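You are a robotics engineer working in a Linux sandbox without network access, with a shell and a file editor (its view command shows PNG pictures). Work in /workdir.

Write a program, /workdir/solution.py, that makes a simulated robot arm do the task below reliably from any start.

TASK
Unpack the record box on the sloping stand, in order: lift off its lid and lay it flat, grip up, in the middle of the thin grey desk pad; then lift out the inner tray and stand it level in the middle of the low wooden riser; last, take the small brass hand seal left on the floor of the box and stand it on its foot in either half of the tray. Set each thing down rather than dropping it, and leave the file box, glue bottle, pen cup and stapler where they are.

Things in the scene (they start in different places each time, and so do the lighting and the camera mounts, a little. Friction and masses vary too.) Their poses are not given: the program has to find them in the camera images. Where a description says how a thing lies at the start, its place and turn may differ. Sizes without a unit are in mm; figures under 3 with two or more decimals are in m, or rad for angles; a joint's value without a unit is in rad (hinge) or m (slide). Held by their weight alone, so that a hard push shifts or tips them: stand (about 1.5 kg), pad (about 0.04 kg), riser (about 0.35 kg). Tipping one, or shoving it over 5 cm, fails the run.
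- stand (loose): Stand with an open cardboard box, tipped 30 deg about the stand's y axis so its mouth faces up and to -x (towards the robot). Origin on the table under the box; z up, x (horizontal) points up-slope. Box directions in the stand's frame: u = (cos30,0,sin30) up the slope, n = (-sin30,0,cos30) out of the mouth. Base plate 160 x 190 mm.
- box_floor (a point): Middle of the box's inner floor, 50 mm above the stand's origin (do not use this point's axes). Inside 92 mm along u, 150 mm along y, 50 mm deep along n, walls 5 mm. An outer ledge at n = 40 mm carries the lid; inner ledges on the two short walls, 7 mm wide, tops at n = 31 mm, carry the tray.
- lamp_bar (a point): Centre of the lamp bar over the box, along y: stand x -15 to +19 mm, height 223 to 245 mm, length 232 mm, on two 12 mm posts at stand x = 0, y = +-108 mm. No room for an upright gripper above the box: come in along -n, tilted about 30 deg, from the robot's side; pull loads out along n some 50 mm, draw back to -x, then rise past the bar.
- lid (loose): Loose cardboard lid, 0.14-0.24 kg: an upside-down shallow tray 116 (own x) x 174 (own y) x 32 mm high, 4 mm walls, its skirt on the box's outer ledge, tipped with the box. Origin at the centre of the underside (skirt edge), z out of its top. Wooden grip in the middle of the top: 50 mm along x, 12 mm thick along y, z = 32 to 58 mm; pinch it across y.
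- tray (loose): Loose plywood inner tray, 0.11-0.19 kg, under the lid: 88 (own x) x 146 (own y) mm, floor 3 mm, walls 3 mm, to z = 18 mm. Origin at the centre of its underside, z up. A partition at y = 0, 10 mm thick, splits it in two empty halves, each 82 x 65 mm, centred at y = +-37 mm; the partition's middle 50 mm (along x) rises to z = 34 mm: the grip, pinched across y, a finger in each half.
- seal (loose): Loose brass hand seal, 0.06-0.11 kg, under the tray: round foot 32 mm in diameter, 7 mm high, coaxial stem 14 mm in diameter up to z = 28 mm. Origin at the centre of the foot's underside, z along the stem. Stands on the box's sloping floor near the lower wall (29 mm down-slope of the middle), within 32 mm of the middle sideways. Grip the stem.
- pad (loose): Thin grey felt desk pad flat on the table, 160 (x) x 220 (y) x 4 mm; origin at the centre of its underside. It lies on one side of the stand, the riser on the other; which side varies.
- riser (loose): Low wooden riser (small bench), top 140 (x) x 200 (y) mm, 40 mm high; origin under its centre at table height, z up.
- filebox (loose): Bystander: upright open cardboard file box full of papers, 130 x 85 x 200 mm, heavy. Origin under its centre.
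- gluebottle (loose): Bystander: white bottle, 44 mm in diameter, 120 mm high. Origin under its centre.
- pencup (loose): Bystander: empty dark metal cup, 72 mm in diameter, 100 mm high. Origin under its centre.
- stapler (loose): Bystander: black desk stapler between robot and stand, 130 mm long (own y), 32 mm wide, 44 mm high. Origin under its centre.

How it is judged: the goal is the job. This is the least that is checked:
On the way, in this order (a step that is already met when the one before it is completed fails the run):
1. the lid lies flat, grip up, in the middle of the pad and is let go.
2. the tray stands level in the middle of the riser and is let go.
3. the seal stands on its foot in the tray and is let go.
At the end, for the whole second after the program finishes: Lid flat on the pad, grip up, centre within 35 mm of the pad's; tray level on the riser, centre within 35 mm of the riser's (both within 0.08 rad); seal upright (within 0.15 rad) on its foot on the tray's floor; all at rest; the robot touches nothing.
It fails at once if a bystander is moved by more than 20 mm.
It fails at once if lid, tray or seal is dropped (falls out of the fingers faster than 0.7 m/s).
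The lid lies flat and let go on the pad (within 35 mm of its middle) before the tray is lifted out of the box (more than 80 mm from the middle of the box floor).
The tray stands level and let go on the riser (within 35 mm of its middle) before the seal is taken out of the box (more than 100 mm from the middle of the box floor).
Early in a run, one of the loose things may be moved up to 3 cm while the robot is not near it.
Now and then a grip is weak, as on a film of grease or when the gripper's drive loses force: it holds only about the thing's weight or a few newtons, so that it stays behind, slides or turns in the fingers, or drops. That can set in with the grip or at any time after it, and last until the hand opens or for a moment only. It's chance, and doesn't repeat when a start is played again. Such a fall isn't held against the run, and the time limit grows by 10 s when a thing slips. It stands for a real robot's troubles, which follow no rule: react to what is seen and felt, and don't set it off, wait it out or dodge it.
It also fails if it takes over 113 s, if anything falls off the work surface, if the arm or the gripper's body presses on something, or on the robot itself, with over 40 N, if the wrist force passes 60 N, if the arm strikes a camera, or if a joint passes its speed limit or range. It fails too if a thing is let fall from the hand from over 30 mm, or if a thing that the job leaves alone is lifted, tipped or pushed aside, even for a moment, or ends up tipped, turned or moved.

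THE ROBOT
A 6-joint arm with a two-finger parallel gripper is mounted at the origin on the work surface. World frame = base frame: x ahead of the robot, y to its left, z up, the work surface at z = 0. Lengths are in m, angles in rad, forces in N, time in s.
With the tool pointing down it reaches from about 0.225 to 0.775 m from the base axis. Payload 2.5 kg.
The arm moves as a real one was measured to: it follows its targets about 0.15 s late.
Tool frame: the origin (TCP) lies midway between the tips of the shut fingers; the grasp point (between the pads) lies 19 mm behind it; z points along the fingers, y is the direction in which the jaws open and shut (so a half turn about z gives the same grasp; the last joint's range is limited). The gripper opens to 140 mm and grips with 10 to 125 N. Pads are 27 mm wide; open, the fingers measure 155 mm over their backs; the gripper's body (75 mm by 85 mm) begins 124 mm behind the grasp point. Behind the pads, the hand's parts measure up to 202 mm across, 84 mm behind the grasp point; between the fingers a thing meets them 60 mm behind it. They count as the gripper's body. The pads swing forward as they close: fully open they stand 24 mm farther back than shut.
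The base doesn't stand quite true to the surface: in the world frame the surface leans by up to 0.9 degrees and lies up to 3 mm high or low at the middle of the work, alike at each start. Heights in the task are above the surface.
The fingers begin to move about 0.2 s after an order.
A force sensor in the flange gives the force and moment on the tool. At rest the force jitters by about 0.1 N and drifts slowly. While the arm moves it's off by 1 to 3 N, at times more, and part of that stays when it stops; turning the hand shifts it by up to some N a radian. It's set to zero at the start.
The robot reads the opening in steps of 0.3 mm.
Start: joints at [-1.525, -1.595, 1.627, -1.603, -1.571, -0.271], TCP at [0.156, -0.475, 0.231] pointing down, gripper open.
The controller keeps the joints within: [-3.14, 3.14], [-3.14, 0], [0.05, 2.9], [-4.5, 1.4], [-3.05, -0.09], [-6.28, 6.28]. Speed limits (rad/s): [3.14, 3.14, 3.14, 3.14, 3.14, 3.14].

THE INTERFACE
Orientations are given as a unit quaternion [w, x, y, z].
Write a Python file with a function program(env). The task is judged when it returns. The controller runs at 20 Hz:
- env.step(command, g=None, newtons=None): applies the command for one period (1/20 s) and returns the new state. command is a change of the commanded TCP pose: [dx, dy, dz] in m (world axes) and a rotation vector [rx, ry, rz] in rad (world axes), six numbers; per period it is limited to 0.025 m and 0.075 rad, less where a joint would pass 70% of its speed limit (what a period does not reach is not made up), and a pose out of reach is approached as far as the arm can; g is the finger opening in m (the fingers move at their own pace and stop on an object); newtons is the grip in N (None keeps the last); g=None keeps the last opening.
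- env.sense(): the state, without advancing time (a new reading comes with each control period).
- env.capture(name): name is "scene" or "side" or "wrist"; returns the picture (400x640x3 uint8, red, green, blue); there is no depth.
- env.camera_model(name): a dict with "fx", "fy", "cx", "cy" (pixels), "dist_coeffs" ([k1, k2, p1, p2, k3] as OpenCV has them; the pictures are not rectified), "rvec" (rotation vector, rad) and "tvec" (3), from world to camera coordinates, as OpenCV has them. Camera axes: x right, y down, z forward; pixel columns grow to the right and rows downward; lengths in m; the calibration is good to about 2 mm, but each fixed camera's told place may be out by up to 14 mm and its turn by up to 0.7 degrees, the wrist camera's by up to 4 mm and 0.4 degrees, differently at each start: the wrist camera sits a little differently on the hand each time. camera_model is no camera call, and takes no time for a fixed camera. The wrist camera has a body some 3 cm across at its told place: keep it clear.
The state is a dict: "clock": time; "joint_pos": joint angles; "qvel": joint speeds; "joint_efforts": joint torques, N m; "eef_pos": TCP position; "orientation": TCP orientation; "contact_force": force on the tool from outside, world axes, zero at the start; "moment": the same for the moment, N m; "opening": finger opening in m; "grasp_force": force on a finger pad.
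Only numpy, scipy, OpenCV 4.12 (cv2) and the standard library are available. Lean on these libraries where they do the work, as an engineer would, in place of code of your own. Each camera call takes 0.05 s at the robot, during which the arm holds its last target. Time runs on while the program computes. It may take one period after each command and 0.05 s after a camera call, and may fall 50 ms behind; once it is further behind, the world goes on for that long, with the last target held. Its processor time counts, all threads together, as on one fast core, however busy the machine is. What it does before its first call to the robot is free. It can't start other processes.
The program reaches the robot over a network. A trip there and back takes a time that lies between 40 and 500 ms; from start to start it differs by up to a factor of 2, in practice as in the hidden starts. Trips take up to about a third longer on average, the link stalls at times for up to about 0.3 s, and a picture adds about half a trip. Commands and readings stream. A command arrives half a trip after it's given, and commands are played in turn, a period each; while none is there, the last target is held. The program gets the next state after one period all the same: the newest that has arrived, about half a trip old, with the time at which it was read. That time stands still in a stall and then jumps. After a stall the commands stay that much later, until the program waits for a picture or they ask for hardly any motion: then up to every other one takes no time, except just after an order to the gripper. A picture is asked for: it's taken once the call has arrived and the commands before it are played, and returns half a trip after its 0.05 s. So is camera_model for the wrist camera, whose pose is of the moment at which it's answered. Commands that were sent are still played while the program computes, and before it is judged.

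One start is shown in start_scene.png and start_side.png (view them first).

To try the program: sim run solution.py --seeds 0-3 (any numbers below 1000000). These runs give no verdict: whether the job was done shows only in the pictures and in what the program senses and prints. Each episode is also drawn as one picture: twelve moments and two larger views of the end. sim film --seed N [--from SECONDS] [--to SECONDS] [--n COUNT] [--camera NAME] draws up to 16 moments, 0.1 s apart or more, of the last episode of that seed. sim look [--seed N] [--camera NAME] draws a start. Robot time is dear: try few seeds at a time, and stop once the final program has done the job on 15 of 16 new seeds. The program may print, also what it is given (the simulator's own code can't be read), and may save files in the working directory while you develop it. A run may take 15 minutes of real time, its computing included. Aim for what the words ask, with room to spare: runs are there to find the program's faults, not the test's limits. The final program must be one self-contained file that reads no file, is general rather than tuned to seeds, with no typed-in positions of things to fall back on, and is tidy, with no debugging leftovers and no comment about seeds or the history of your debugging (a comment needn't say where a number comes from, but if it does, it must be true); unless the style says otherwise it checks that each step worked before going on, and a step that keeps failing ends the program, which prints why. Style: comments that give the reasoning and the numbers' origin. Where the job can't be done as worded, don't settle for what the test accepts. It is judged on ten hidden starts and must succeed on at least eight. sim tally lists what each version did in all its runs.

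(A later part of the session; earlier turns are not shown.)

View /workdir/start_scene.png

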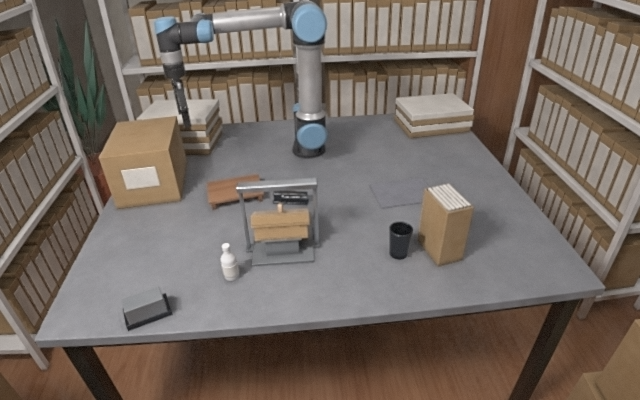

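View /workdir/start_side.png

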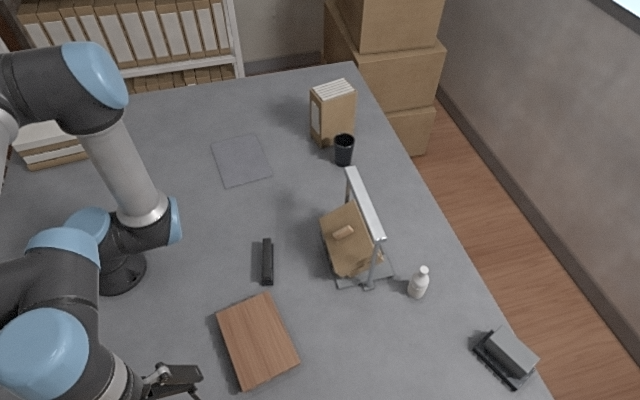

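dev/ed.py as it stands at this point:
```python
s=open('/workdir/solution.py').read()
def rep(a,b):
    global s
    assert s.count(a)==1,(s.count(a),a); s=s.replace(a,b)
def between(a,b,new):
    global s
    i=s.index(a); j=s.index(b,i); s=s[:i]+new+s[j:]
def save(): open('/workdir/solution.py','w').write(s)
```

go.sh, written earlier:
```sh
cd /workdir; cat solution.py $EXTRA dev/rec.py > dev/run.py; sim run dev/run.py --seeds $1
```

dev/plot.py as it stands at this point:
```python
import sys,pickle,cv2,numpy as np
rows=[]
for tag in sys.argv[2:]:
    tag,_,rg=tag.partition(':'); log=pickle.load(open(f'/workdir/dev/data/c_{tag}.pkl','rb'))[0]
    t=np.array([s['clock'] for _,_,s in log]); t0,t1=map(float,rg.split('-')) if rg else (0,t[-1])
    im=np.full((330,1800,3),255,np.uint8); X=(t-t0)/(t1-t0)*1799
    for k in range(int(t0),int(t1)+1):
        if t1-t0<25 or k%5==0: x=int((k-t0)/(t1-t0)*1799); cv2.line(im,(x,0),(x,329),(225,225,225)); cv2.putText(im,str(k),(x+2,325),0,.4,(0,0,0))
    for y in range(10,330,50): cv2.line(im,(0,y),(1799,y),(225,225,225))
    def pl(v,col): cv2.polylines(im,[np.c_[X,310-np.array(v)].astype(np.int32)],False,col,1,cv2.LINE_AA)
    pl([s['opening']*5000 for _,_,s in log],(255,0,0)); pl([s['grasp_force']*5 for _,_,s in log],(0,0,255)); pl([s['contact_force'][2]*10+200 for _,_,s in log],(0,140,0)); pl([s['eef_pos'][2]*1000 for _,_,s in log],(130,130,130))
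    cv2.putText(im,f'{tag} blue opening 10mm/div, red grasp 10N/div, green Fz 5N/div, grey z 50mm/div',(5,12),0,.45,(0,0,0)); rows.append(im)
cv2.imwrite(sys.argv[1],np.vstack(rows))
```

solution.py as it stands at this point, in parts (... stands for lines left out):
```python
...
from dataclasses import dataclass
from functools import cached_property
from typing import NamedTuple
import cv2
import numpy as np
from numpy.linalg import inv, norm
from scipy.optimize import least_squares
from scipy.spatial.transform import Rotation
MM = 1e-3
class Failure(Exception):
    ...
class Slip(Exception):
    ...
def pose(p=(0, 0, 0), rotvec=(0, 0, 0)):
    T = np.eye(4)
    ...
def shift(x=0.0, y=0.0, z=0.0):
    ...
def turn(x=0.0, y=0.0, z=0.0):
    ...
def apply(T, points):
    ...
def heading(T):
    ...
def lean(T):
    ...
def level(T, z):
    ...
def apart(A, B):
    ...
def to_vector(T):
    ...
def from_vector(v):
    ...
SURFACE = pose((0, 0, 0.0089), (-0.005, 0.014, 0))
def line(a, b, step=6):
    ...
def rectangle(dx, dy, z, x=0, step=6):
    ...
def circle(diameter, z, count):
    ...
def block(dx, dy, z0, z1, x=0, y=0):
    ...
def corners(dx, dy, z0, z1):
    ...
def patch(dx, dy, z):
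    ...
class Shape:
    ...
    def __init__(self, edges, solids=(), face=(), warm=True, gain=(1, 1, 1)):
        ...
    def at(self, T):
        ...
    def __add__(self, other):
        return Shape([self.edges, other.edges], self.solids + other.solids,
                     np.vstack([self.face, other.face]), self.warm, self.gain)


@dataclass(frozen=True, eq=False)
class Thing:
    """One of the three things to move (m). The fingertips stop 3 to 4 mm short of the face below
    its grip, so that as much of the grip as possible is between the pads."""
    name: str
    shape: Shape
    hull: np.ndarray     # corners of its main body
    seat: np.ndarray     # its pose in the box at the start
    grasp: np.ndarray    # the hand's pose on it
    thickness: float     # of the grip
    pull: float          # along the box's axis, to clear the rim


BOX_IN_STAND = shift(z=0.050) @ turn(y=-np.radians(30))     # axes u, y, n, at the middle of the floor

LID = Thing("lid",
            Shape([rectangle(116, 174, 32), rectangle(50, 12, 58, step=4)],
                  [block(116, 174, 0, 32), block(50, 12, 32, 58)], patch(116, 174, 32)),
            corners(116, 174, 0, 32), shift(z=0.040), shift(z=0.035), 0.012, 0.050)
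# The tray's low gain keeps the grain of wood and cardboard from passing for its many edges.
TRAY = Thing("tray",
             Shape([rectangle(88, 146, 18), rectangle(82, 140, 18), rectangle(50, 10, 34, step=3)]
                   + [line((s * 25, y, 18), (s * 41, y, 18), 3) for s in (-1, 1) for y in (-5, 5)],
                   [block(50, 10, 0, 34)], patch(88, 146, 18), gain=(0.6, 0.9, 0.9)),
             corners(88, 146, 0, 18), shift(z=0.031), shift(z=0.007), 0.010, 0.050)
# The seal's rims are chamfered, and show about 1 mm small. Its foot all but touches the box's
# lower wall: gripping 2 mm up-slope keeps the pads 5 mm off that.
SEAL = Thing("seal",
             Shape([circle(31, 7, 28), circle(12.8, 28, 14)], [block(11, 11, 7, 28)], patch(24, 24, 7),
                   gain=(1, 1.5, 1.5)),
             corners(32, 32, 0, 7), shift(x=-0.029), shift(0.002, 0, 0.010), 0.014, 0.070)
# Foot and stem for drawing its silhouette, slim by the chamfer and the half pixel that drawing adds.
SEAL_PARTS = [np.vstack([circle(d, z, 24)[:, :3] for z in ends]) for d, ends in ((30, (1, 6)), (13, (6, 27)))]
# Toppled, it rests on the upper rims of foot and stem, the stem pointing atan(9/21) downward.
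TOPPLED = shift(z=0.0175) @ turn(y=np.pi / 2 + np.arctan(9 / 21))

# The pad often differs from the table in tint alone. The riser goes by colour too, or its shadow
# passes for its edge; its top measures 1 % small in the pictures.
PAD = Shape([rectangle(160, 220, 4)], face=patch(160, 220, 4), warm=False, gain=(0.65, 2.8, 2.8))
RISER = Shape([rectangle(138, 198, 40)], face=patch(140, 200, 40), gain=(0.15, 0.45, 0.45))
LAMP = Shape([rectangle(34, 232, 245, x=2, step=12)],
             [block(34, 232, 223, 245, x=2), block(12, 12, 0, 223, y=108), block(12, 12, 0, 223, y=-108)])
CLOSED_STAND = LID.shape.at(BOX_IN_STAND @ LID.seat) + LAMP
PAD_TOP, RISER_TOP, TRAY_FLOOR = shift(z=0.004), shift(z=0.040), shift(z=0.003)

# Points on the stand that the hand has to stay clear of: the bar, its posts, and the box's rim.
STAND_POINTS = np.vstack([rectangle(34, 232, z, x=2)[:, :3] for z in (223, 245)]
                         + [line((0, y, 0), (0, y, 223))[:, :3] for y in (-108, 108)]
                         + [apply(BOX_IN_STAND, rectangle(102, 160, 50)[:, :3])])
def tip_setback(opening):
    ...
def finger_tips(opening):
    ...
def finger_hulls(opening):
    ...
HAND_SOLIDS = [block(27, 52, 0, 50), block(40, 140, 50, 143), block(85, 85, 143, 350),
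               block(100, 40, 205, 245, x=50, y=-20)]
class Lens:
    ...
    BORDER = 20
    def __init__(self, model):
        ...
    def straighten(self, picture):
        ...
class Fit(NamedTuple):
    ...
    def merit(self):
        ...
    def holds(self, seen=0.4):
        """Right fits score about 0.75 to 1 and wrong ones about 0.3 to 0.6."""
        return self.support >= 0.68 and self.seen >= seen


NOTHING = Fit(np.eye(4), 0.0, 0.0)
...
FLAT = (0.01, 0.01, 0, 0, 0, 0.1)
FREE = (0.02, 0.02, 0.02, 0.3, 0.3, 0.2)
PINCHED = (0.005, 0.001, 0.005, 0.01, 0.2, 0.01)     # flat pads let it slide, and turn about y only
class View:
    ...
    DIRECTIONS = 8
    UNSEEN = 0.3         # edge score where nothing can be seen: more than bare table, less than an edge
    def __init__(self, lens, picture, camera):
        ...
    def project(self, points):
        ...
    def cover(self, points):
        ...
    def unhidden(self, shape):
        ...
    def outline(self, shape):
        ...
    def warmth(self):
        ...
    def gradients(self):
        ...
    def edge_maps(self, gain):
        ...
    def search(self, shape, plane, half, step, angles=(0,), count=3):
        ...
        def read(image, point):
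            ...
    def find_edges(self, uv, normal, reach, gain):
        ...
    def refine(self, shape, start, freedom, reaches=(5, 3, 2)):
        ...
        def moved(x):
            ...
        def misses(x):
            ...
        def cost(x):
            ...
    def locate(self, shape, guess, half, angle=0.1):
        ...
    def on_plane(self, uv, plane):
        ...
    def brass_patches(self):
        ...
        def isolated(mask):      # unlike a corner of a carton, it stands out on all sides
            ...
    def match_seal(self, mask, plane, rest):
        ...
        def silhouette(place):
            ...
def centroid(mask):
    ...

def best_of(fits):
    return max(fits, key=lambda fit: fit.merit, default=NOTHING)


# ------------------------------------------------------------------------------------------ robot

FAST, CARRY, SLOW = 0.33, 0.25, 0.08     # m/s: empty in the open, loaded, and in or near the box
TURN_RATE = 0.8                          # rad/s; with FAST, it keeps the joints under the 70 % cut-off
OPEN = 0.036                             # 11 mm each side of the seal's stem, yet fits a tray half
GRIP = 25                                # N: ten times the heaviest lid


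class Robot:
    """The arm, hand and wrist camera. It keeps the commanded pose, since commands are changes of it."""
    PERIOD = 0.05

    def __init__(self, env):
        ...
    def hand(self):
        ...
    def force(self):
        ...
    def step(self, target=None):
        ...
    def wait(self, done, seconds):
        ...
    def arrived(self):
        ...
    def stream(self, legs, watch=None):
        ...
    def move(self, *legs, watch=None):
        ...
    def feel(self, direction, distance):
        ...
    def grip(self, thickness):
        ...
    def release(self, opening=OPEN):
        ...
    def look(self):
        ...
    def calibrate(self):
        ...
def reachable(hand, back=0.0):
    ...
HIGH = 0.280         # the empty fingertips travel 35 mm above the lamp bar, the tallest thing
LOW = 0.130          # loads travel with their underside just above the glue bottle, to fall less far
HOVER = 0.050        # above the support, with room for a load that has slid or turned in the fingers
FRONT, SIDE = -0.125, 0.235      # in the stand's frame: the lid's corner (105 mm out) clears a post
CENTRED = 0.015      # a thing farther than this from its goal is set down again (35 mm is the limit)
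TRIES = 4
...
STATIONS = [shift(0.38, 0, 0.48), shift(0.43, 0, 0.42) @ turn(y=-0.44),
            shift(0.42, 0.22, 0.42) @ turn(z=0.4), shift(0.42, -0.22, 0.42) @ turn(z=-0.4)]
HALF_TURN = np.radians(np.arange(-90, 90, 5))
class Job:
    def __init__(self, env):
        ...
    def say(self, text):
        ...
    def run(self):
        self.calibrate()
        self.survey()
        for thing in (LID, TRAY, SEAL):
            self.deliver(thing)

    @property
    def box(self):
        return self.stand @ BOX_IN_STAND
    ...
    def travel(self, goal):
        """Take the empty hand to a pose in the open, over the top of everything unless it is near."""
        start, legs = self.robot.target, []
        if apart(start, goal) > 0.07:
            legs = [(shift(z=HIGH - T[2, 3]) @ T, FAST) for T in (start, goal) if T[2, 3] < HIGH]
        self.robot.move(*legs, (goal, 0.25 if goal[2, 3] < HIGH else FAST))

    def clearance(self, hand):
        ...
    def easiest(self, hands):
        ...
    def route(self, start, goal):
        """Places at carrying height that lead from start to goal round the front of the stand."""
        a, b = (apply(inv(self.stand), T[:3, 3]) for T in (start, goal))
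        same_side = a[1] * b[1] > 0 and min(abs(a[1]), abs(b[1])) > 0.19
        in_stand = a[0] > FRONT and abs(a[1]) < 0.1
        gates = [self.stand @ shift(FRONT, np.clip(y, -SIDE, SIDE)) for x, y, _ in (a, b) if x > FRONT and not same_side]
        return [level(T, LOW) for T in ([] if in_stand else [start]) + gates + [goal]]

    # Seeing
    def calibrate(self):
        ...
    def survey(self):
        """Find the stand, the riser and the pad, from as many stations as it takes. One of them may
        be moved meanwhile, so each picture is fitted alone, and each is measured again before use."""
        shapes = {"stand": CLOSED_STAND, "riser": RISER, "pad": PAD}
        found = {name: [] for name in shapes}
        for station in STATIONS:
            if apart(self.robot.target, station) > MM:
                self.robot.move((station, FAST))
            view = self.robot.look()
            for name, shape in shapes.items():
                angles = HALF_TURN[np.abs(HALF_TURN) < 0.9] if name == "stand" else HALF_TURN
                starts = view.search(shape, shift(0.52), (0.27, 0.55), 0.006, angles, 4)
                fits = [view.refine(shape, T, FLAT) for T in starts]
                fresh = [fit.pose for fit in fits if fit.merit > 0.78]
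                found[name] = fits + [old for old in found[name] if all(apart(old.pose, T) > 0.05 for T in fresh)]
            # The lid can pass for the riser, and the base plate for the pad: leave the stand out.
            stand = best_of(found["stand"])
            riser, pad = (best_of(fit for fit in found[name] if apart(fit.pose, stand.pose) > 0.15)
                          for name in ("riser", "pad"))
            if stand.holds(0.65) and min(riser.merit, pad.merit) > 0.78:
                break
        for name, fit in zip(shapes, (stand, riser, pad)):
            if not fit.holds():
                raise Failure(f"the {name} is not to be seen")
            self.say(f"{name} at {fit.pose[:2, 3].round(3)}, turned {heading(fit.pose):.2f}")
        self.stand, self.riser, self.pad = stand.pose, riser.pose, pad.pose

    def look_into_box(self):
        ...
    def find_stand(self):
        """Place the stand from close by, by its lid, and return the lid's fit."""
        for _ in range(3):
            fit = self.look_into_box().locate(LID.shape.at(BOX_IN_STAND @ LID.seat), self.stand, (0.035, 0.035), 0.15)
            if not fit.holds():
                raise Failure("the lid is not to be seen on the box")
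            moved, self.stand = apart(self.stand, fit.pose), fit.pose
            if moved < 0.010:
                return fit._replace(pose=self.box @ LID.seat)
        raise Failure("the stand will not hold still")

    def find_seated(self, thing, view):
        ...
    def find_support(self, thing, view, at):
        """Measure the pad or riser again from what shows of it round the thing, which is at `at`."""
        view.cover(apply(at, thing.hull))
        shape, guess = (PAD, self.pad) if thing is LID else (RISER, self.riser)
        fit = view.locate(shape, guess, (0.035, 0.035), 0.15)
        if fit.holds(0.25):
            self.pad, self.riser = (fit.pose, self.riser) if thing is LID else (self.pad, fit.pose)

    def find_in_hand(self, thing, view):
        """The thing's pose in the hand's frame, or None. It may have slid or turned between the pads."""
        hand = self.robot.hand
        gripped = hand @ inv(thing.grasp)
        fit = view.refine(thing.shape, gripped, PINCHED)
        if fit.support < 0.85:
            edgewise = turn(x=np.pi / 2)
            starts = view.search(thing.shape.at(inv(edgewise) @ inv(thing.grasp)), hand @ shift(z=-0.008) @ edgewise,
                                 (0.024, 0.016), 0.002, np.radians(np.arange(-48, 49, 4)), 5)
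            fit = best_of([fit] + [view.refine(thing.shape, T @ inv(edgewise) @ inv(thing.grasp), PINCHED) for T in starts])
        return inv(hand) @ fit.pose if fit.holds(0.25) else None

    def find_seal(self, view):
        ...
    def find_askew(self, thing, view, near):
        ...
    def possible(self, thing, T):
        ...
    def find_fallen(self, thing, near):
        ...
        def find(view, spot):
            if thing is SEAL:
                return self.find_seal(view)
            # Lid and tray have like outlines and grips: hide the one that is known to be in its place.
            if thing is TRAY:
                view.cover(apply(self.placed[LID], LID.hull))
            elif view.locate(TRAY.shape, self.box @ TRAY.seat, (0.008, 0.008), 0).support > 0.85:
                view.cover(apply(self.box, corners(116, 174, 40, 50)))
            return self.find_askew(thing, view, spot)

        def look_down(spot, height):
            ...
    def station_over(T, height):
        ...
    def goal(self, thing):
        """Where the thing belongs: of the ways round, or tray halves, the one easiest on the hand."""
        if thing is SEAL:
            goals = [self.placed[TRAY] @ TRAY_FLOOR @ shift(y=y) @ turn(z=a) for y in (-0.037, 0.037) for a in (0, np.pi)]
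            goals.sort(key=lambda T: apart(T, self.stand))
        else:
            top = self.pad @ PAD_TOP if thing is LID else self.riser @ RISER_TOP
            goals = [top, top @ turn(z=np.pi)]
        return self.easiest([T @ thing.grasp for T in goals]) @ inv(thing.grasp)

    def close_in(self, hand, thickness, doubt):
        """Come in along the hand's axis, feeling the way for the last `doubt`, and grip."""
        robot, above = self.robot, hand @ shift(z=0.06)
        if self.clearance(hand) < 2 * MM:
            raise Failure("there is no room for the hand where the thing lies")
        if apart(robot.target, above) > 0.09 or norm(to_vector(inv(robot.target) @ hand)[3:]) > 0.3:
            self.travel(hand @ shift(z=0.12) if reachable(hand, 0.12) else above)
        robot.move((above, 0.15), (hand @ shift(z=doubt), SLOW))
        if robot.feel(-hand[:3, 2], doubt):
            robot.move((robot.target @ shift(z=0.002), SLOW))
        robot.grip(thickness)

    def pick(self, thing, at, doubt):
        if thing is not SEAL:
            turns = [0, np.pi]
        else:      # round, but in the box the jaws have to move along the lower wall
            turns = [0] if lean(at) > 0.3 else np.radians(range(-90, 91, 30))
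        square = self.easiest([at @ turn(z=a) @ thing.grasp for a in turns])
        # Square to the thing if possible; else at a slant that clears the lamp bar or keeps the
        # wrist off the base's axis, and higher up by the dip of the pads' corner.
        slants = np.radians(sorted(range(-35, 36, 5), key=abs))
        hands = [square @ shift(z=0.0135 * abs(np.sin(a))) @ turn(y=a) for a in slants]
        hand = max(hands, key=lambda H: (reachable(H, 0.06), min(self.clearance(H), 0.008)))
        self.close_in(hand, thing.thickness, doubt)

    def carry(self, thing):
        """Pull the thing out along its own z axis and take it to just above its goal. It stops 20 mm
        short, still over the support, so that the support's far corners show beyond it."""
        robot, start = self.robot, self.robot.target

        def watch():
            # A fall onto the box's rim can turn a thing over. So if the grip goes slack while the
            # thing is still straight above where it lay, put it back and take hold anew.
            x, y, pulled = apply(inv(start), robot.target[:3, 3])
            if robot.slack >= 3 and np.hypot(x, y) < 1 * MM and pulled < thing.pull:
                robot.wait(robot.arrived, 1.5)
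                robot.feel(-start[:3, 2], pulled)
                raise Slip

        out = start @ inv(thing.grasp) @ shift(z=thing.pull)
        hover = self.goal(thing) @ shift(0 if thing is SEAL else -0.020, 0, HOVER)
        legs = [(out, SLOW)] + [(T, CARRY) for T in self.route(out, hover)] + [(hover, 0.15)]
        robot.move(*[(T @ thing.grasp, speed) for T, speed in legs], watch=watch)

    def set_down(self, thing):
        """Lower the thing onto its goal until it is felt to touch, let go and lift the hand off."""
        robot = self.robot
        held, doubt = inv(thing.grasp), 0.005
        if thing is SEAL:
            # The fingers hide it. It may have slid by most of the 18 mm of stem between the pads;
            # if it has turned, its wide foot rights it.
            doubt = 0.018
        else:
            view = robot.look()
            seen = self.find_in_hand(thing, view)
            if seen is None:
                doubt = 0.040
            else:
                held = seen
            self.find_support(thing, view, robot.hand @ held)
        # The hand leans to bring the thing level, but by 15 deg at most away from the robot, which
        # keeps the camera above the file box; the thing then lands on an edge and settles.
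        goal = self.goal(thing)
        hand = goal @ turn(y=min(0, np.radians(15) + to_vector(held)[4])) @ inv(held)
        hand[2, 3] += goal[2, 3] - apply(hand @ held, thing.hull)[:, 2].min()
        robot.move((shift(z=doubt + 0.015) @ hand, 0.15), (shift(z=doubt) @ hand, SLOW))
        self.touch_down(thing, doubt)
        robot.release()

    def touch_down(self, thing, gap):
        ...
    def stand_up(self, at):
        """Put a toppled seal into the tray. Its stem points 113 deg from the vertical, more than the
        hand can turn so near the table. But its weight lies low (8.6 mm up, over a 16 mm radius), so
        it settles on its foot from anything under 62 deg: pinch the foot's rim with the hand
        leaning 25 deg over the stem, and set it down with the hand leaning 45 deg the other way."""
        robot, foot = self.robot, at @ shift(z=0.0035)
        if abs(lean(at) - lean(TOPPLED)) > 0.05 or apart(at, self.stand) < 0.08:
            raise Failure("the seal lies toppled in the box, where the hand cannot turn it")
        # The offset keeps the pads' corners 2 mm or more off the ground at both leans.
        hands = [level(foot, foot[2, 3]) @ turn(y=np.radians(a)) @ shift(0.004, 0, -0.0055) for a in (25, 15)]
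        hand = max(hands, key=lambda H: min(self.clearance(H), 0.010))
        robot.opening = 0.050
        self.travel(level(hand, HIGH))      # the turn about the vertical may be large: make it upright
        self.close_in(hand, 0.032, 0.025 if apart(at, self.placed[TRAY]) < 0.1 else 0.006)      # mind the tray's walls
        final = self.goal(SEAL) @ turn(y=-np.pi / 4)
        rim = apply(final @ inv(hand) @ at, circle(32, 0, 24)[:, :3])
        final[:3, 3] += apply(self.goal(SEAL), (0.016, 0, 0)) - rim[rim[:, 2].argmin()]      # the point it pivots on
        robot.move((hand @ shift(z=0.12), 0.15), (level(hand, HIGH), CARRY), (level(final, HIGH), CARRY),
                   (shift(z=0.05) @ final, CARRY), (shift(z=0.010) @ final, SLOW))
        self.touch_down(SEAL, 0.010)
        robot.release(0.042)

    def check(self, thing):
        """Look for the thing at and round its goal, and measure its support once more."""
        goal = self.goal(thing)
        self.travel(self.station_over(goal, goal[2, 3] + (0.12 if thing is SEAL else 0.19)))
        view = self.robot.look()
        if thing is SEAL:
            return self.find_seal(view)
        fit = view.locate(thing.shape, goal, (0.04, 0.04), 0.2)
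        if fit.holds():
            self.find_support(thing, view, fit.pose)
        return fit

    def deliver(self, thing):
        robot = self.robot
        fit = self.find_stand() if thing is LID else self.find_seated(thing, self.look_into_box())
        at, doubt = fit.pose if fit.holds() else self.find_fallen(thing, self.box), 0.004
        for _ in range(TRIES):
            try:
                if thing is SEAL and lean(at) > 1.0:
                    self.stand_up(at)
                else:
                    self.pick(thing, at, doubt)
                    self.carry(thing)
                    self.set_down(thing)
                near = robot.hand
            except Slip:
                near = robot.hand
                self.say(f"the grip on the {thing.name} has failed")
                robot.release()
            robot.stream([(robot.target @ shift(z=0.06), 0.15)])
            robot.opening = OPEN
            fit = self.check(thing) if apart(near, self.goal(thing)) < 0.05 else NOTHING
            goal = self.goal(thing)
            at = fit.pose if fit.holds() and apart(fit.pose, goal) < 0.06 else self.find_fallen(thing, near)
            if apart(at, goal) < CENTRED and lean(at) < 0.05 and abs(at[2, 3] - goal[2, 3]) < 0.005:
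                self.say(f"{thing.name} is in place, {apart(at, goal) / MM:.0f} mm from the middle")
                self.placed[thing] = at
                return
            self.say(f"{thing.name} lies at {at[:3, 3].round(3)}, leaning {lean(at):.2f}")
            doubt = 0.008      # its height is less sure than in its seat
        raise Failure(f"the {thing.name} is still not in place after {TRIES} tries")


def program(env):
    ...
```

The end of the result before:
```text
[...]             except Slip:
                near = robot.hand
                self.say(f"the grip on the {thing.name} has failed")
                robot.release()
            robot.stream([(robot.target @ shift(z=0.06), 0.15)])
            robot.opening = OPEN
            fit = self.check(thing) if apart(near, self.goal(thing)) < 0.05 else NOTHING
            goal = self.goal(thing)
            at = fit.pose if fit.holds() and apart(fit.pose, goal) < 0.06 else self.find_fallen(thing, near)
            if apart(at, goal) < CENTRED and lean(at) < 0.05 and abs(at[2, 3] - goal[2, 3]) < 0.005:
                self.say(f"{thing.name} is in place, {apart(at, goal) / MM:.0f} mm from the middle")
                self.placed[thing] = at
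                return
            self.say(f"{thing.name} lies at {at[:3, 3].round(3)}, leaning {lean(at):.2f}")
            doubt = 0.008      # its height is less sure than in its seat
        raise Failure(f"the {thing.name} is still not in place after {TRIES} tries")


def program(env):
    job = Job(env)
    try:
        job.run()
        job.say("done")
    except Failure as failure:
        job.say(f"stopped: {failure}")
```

```bash
cd /workdir; python3 - <<'E'
import sys; sys.path.insert(0,'/workdir/dev')
from ed import *
between("    def carry(self, thing):","    def set_down",'''    def carry(self, thing, at):
        """Pull the thing out along its own z axis and take it round to just above its goal. Lid and
        tray stop 20 mm short, still over the support, so that its far corners show beyond them."""
        robot, start, axis = self.robot, self.robot.target, at[:3, 2]

        def watch():
            # A fall onto the box's rim can turn a thing over. So if the grip goes slack while the
            # thing is still straight above where it lay, put it back and take hold anew.
            way = robot.target[:3, 3] - start[:3, 3]
            if robot.slack >= 3 and norm(np.cross(way, axis)) < 1 * MM and way @ axis < thing.pull:
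                robot.wait(robot.arrived, 1.5)
                robot.feel(-axis, way @ axis)
                raise Slip

        out = shift(*axis * thing.pull) @ start
        hover = self.goal(thing) @ shift(0 if thing is SEAL else -0.020, 0, HOVER)
        legs = [(T @ thing.grasp, CARRY) for T in self.route(out, hover)]
        robot.move((out, SLOW), *legs, (hover @ thing.grasp, NEAR), watch=watch)

''')
rep("self.carry(thing)","self.carry(thing, at)")
rep("min(self.clearance(H), 0.008)))","min(self.clearance(H), 0.005)))")
rep("FAST, CARRY, SLOW = 0.33, 0.25, 0.08     # m/s: empty in the open, loaded, and in or near the box\nTURN_RATE = 0.8                          # rad/s; with FAST, it keeps the joints under the 70 % cut-off\nOPEN = 0.036                             # 11 mm each side of the seal's stem, yet fits a tray half\nGRIP = 25                                # N: ten times the heaviest lid",
"""# Speeds (m/s): empty in the open, with a load, near things, and between the box's walls.
FAST, CARRY, NEAR, SLOW = 0.33, 0.25, 0.15, 0.08
TURN_RATE = 0.8      # rad/s; faster, and the joints near the controller's cut-off when the stand is close
OPEN = 0.036         # 11 mm each side of the seal's stem, yet the fingers fit a half of the tray
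GRIP = 25            # N: ten times the weight of the heaviest lid""")
import ed
for a in ("(above, 0.15)","@ hand, 0.15)","shift(z=0.12), 0.15)","shift(z=0.06), 0.15)"): rep(a,a.replace("0.15)","NEAR)"))
rep("(goal, 0.25 if goal[2, 3] < HIGH else FAST)","(goal, CARRY if goal[2, 3] < HIGH else FAST)")
rep("is felt to touch, let go and lift the hand off.","is felt to touch, and let go.")
rep('''        fit = view.locate(shape, guess, (0.035, 0.035), 0.15)
        if fit.holds(0.25):
            self.pad, self.riser = (fit.pose, self.riser) if thing is LID else (self.pad, fit.pose)
''','''        fit = view.locate(shape, guess, ASTRAY, 0.15)
        if fit.holds(0.25) and thing is LID:
            self.pad = fit.pose
        elif fit.holds(0.25):
            self.riser = fit.pose
''')
rep("fit = self.look_into_box().locate(LID.shape.at(BOX_IN_STAND @ LID.seat), self.stand, (0.035, 0.035), 0.15)","fit = self.look_into_box().locate(LID_ON_STAND, self.stand, ASTRAY, 0.15)")
rep("CLOSED_STAND = LID.shape.at(BOX_IN_STAND @ LID.seat) + LAMP","LID_ON_STAND = LID.shape.at(BOX_IN_STAND @ LID.seat)")
rep('{"stand": CLOSED_STAND,','{"stand": LID_ON_STAND + LAMP,')
rep("view.locate(thing.shape, goal, (0.04, 0.04), 0.2)","view.locate(thing.shape, goal, ASTRAY, 0.2)")
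rep("TRIES = 4\n","ASTRAY = (0.04, 0.04)     # how far to search round a known place: a 30 mm move plus the survey's error\nTRIES = 4\n")
rep('''        if thing is SEAL:
            return self.find_seal(view)
        fit = view.locate(thing.shape, goal''','''        if thing is SEAL:
            tray = view.locate(TRAY.shape, self.placed[TRAY], ASTRAY)
            if tray.holds():
                self.placed[TRAY] = tray.pose
            return self.find_seal(view)
        fit = view.locate(thing.shape, goal''')
rep('''            self.deliver(thing)

''','''            self.deliver(thing)
        if apart(self.placed[TRAY], self.riser) > 2 * CENTRED:
            raise Failure("the tray was pushed off the middle of the riser as the seal went in")

''')
rep('''"""Right fits score about 0.75 to 1 and wrong ones about 0.3 to 0.6."""''','''"""In trials right fits mostly scored 0.8 to 1, and wrong ones 0.3 to 0.65."""''')
rep('''        same_side = a[1] * b[1] > 0 and min(abs(a[1]), abs(b[1])) > 0.19
        in_stand = a[0] > FRONT and abs(a[1]) < 0.1
        gates = [self.stand @ shift(FRONT, np.clip(y, -SIDE, SIDE)) for x, y, _ in (a, b) if x > FRONT and not same_side]
        return [level(T, LOW) for T in ([] if in_stand else [start]) + gates + [goal]]
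''','''        same_side = a[1] * b[1] > 0 and min(abs(a[1]), abs(b[1])) > 0.19
        gates = [self.stand @ shift(FRONT, np.clip(y, -SIDE, SIDE))
                 for x, y, _ in (a, b) if x > FRONT and not same_side]
        under_bar = a[0] > FRONT and abs(a[1]) < 0.1      # then draw back before coming upright
        return [level(T, LOW) for T in ([] if under_bar else [start]) + gates + [goal]]
''')
rep('''            edgewise = turn(x=np.pi / 2)
            starts = view.search(thing.shape.at(inv(edgewise) @ inv(thing.grasp)), hand @ shift(z=-0.008) @ edgewise,
                                 (0.024, 0.016), 0.002, np.radians(np.arange(-48, 49, 4)), 5)
            fit = best_of([fit] + [view.refine(thing.shape, T @ inv(edgewise) @ inv(thing.grasp), PINCHED) for T in starts])
''','''            # Search the plane of the pads, over the length and height of the grip.
            pads = hand @ shift(z=-0.008) @ turn(x=np.pi / 2)
            within = turn(x=-np.pi / 2) @ inv(thing.grasp)
            starts = view.search(thing.shape.at(within), pads, (0.024, 0.016), 0.002, np.radians(range(-48, 49, 4)), 5)
            fit = best_of([fit] + [view.refine(thing.shape, T @ within, PINCHED) for T in starts])
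''')
rep('''        gripped = hand @ inv(thing.grasp)
        fit = view.refine(thing.shape, gripped, PINCHED)
''','''        fit = view.refine(thing.shape, hand @ inv(thing.grasp), PINCHED)
''')
rep('''            goals = [self.placed[TRAY] @ TRAY_FLOOR @ shift(y=y) @ turn(z=a) for y in (-0.037, 0.037) for a in (0, np.pi)]
            goals.sort(key=lambda T: apart(T, self.stand))
        else:
            top = self.pad @ PAD_TOP if thing is LID else self.riser @ RISER_TOP
            goals = [top, top @ turn(z=np.pi)]
        return self.easiest([T @ thing.grasp for T in goals]) @ inv(thing.grasp)
''','''            # The half towards the stand comes first: what stands beyond the other is not known.
            places = sorted((self.placed[TRAY] @ TRAY_FLOOR @ shift(y=y) for y in (-0.037, 0.037)),
                            key=lambda T: apart(T, self.stand))
        else:
            places = [self.pad @ PAD_TOP if thing is LID else self.riser @ RISER_TOP]
        return self.easiest([T @ turn(z=a) @ thing.grasp for T in places for a in (0, np.pi)]) @ inv(thing.grasp)
''')
rep('''        self.close_in(hand, 0.032, 0.025 if apart(at, self.placed[TRAY]) < 0.1 else 0.006)      # mind the tray's walls
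''','''        by_tray = apart(at, self.placed[TRAY]) < 0.1      # where a finger may meet a wall on the way
        self.close_in(hand, 0.032, 0.025 if by_tray else 0.006)
        # Bring the lowest point of the foot's rim to where it will be once the seal stands.
''')
rep("      # the point it pivots on","")
rep('''    def deliver(self, thing):
        robot = self.robot
        fit = self.find_stand() if thing is LID else self.find_seated(thing, self.look_into_box())
        at, doubt = fit.pose if fit.holds() else self.find_fallen(thing, self.box), 0.004
''','''    def deliver(self, thing):
        """Move the thing to its goal and see that it is there; if not, start over from where it is."""
        robot = self.robot
        fit = self.find_stand() if thing is LID else self.find_seated(thing, self.look_into_box())
        at = fit.pose if fit.holds() else self.find_fallen(thing, self.box)
        doubt = 0.004
''')
rep('''    def pick(self, thing, at, doubt):
''','''    def pick(self, thing, at, doubt):
        """Grip the thing, which is at `at` give or take `doubt` in height."""
''')
save()
E
awk 'length>120{print FILENAME": "FNR": "length}' solution.py; python3 -m pyflakes solution.py 2>&1 | head
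cat > dev/slant.py <<'E'

_ci=Job.close_in
_S={.012:np.radians(SL[0]),.010:np.radians(SL[1])}
def _close(self,hand,th,doubt):
    a=_S.pop(th,0)
    if a:
        # turn the thing in the fingers: grip at a slant, then carry as usual
        hand=hand@shift(z=.0135*abs(np.sin(a))+.006)@turn(y=a); print('   [test] slant',a)
    _ci(self,hand,th,doubt)
Job.close_in=_close
_fh=Job.find_in_hand
def _f(self,t,v):
    r=_fh(self,t,v); print('   [test] held',None if r is None else to_vector(r).round(3)); return r
Job.find_in_hand=_f
# fake a slack reading on the first grip of the seal
_F={'n':0}; _st1=Robot.step
def _fake(self,target=None):
    _st1(self,target)
    if self.gripped==.014 and _F['n']<60:
        _F['n']+=1
        if _F['n']>5: self.slack=_F['n']-5
    elif _F['n']: _F['n']=60
Robot.step=_fake
E
echo "SL=(-25,-25)" > dev/plan.py; EXTRA="dev/plan.py dev/slant.py" bash dev/go.sh 14; echo "PLAN={'tray':1.35,'seal':1.5}" > dev/plan.py; EXTRA="dev/plan.py dev/drop.py" bash dev/go.sh 8
```

```text
seed 14: stopped at 8.37 s: the arm or the gripper's body pressed on something with over 40 N (8.37 s, 1.12 s of it while the program computed)
  peaks (forces smoothed over 0.04 s; joint_speed as a share of its limit): {'wrist_N': 5.27, 'joint_speed': 0.6}
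  printed:
    tag 85570
      3.2 s  stand at [ 0.49  -0.079], turned -0.27
      3.2 s  riser at [0.516 0.399], turned -0.05
      3.2 s  pad at [ 0.562 -0.356], turned -0.10
       [test] slant -0.4363323129985824
seed 14 drawn, picture: /workdir/pics/film_36_14.png
1 run
seed 8: ran (70.66 s, 4.51 s of it while the program computed)
  peaks (forces smoothed over 0.04 s; joint_speed as a share of its limit): {'wrist_N': 12.05, 'joint_speed': 0.43}
  printed:
    tag 67892
      3.4 s  stand at [ 0.543 -0.014], turned 0.02
      3.4 s  riser at [0.386 0.355], turned -0.10
      3.4 s  pad at [ 0.507 -0.318], turned 0.04
     16.1 s  lid touches +0.7 mm from the expected height
     18.7 s  lid is in place, 1 mm from the middle
       [test] letting go of tray [ 0.48  -0.014  0.127]
     27.0 s  the grip on the tray has failed
     35.7 s  tray lies at [ 0.418 -0.002  0.004], leaning 0.07
     47.0 s  tray touches -0.5 mm from the expected height
     49.7 s  tray is in place, 1 mm from the middle
       [test] letting go of seal [ 0.472 -0.033  0.11 ]
     58.4 s  the grip on the seal has failed
     69.1 s  stopped: the seal fell, and is nowhere to be seen in a pose that can be gripped
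seed 8 drawn, picture: /workdir/pics/film_37_8.png
1 run
```

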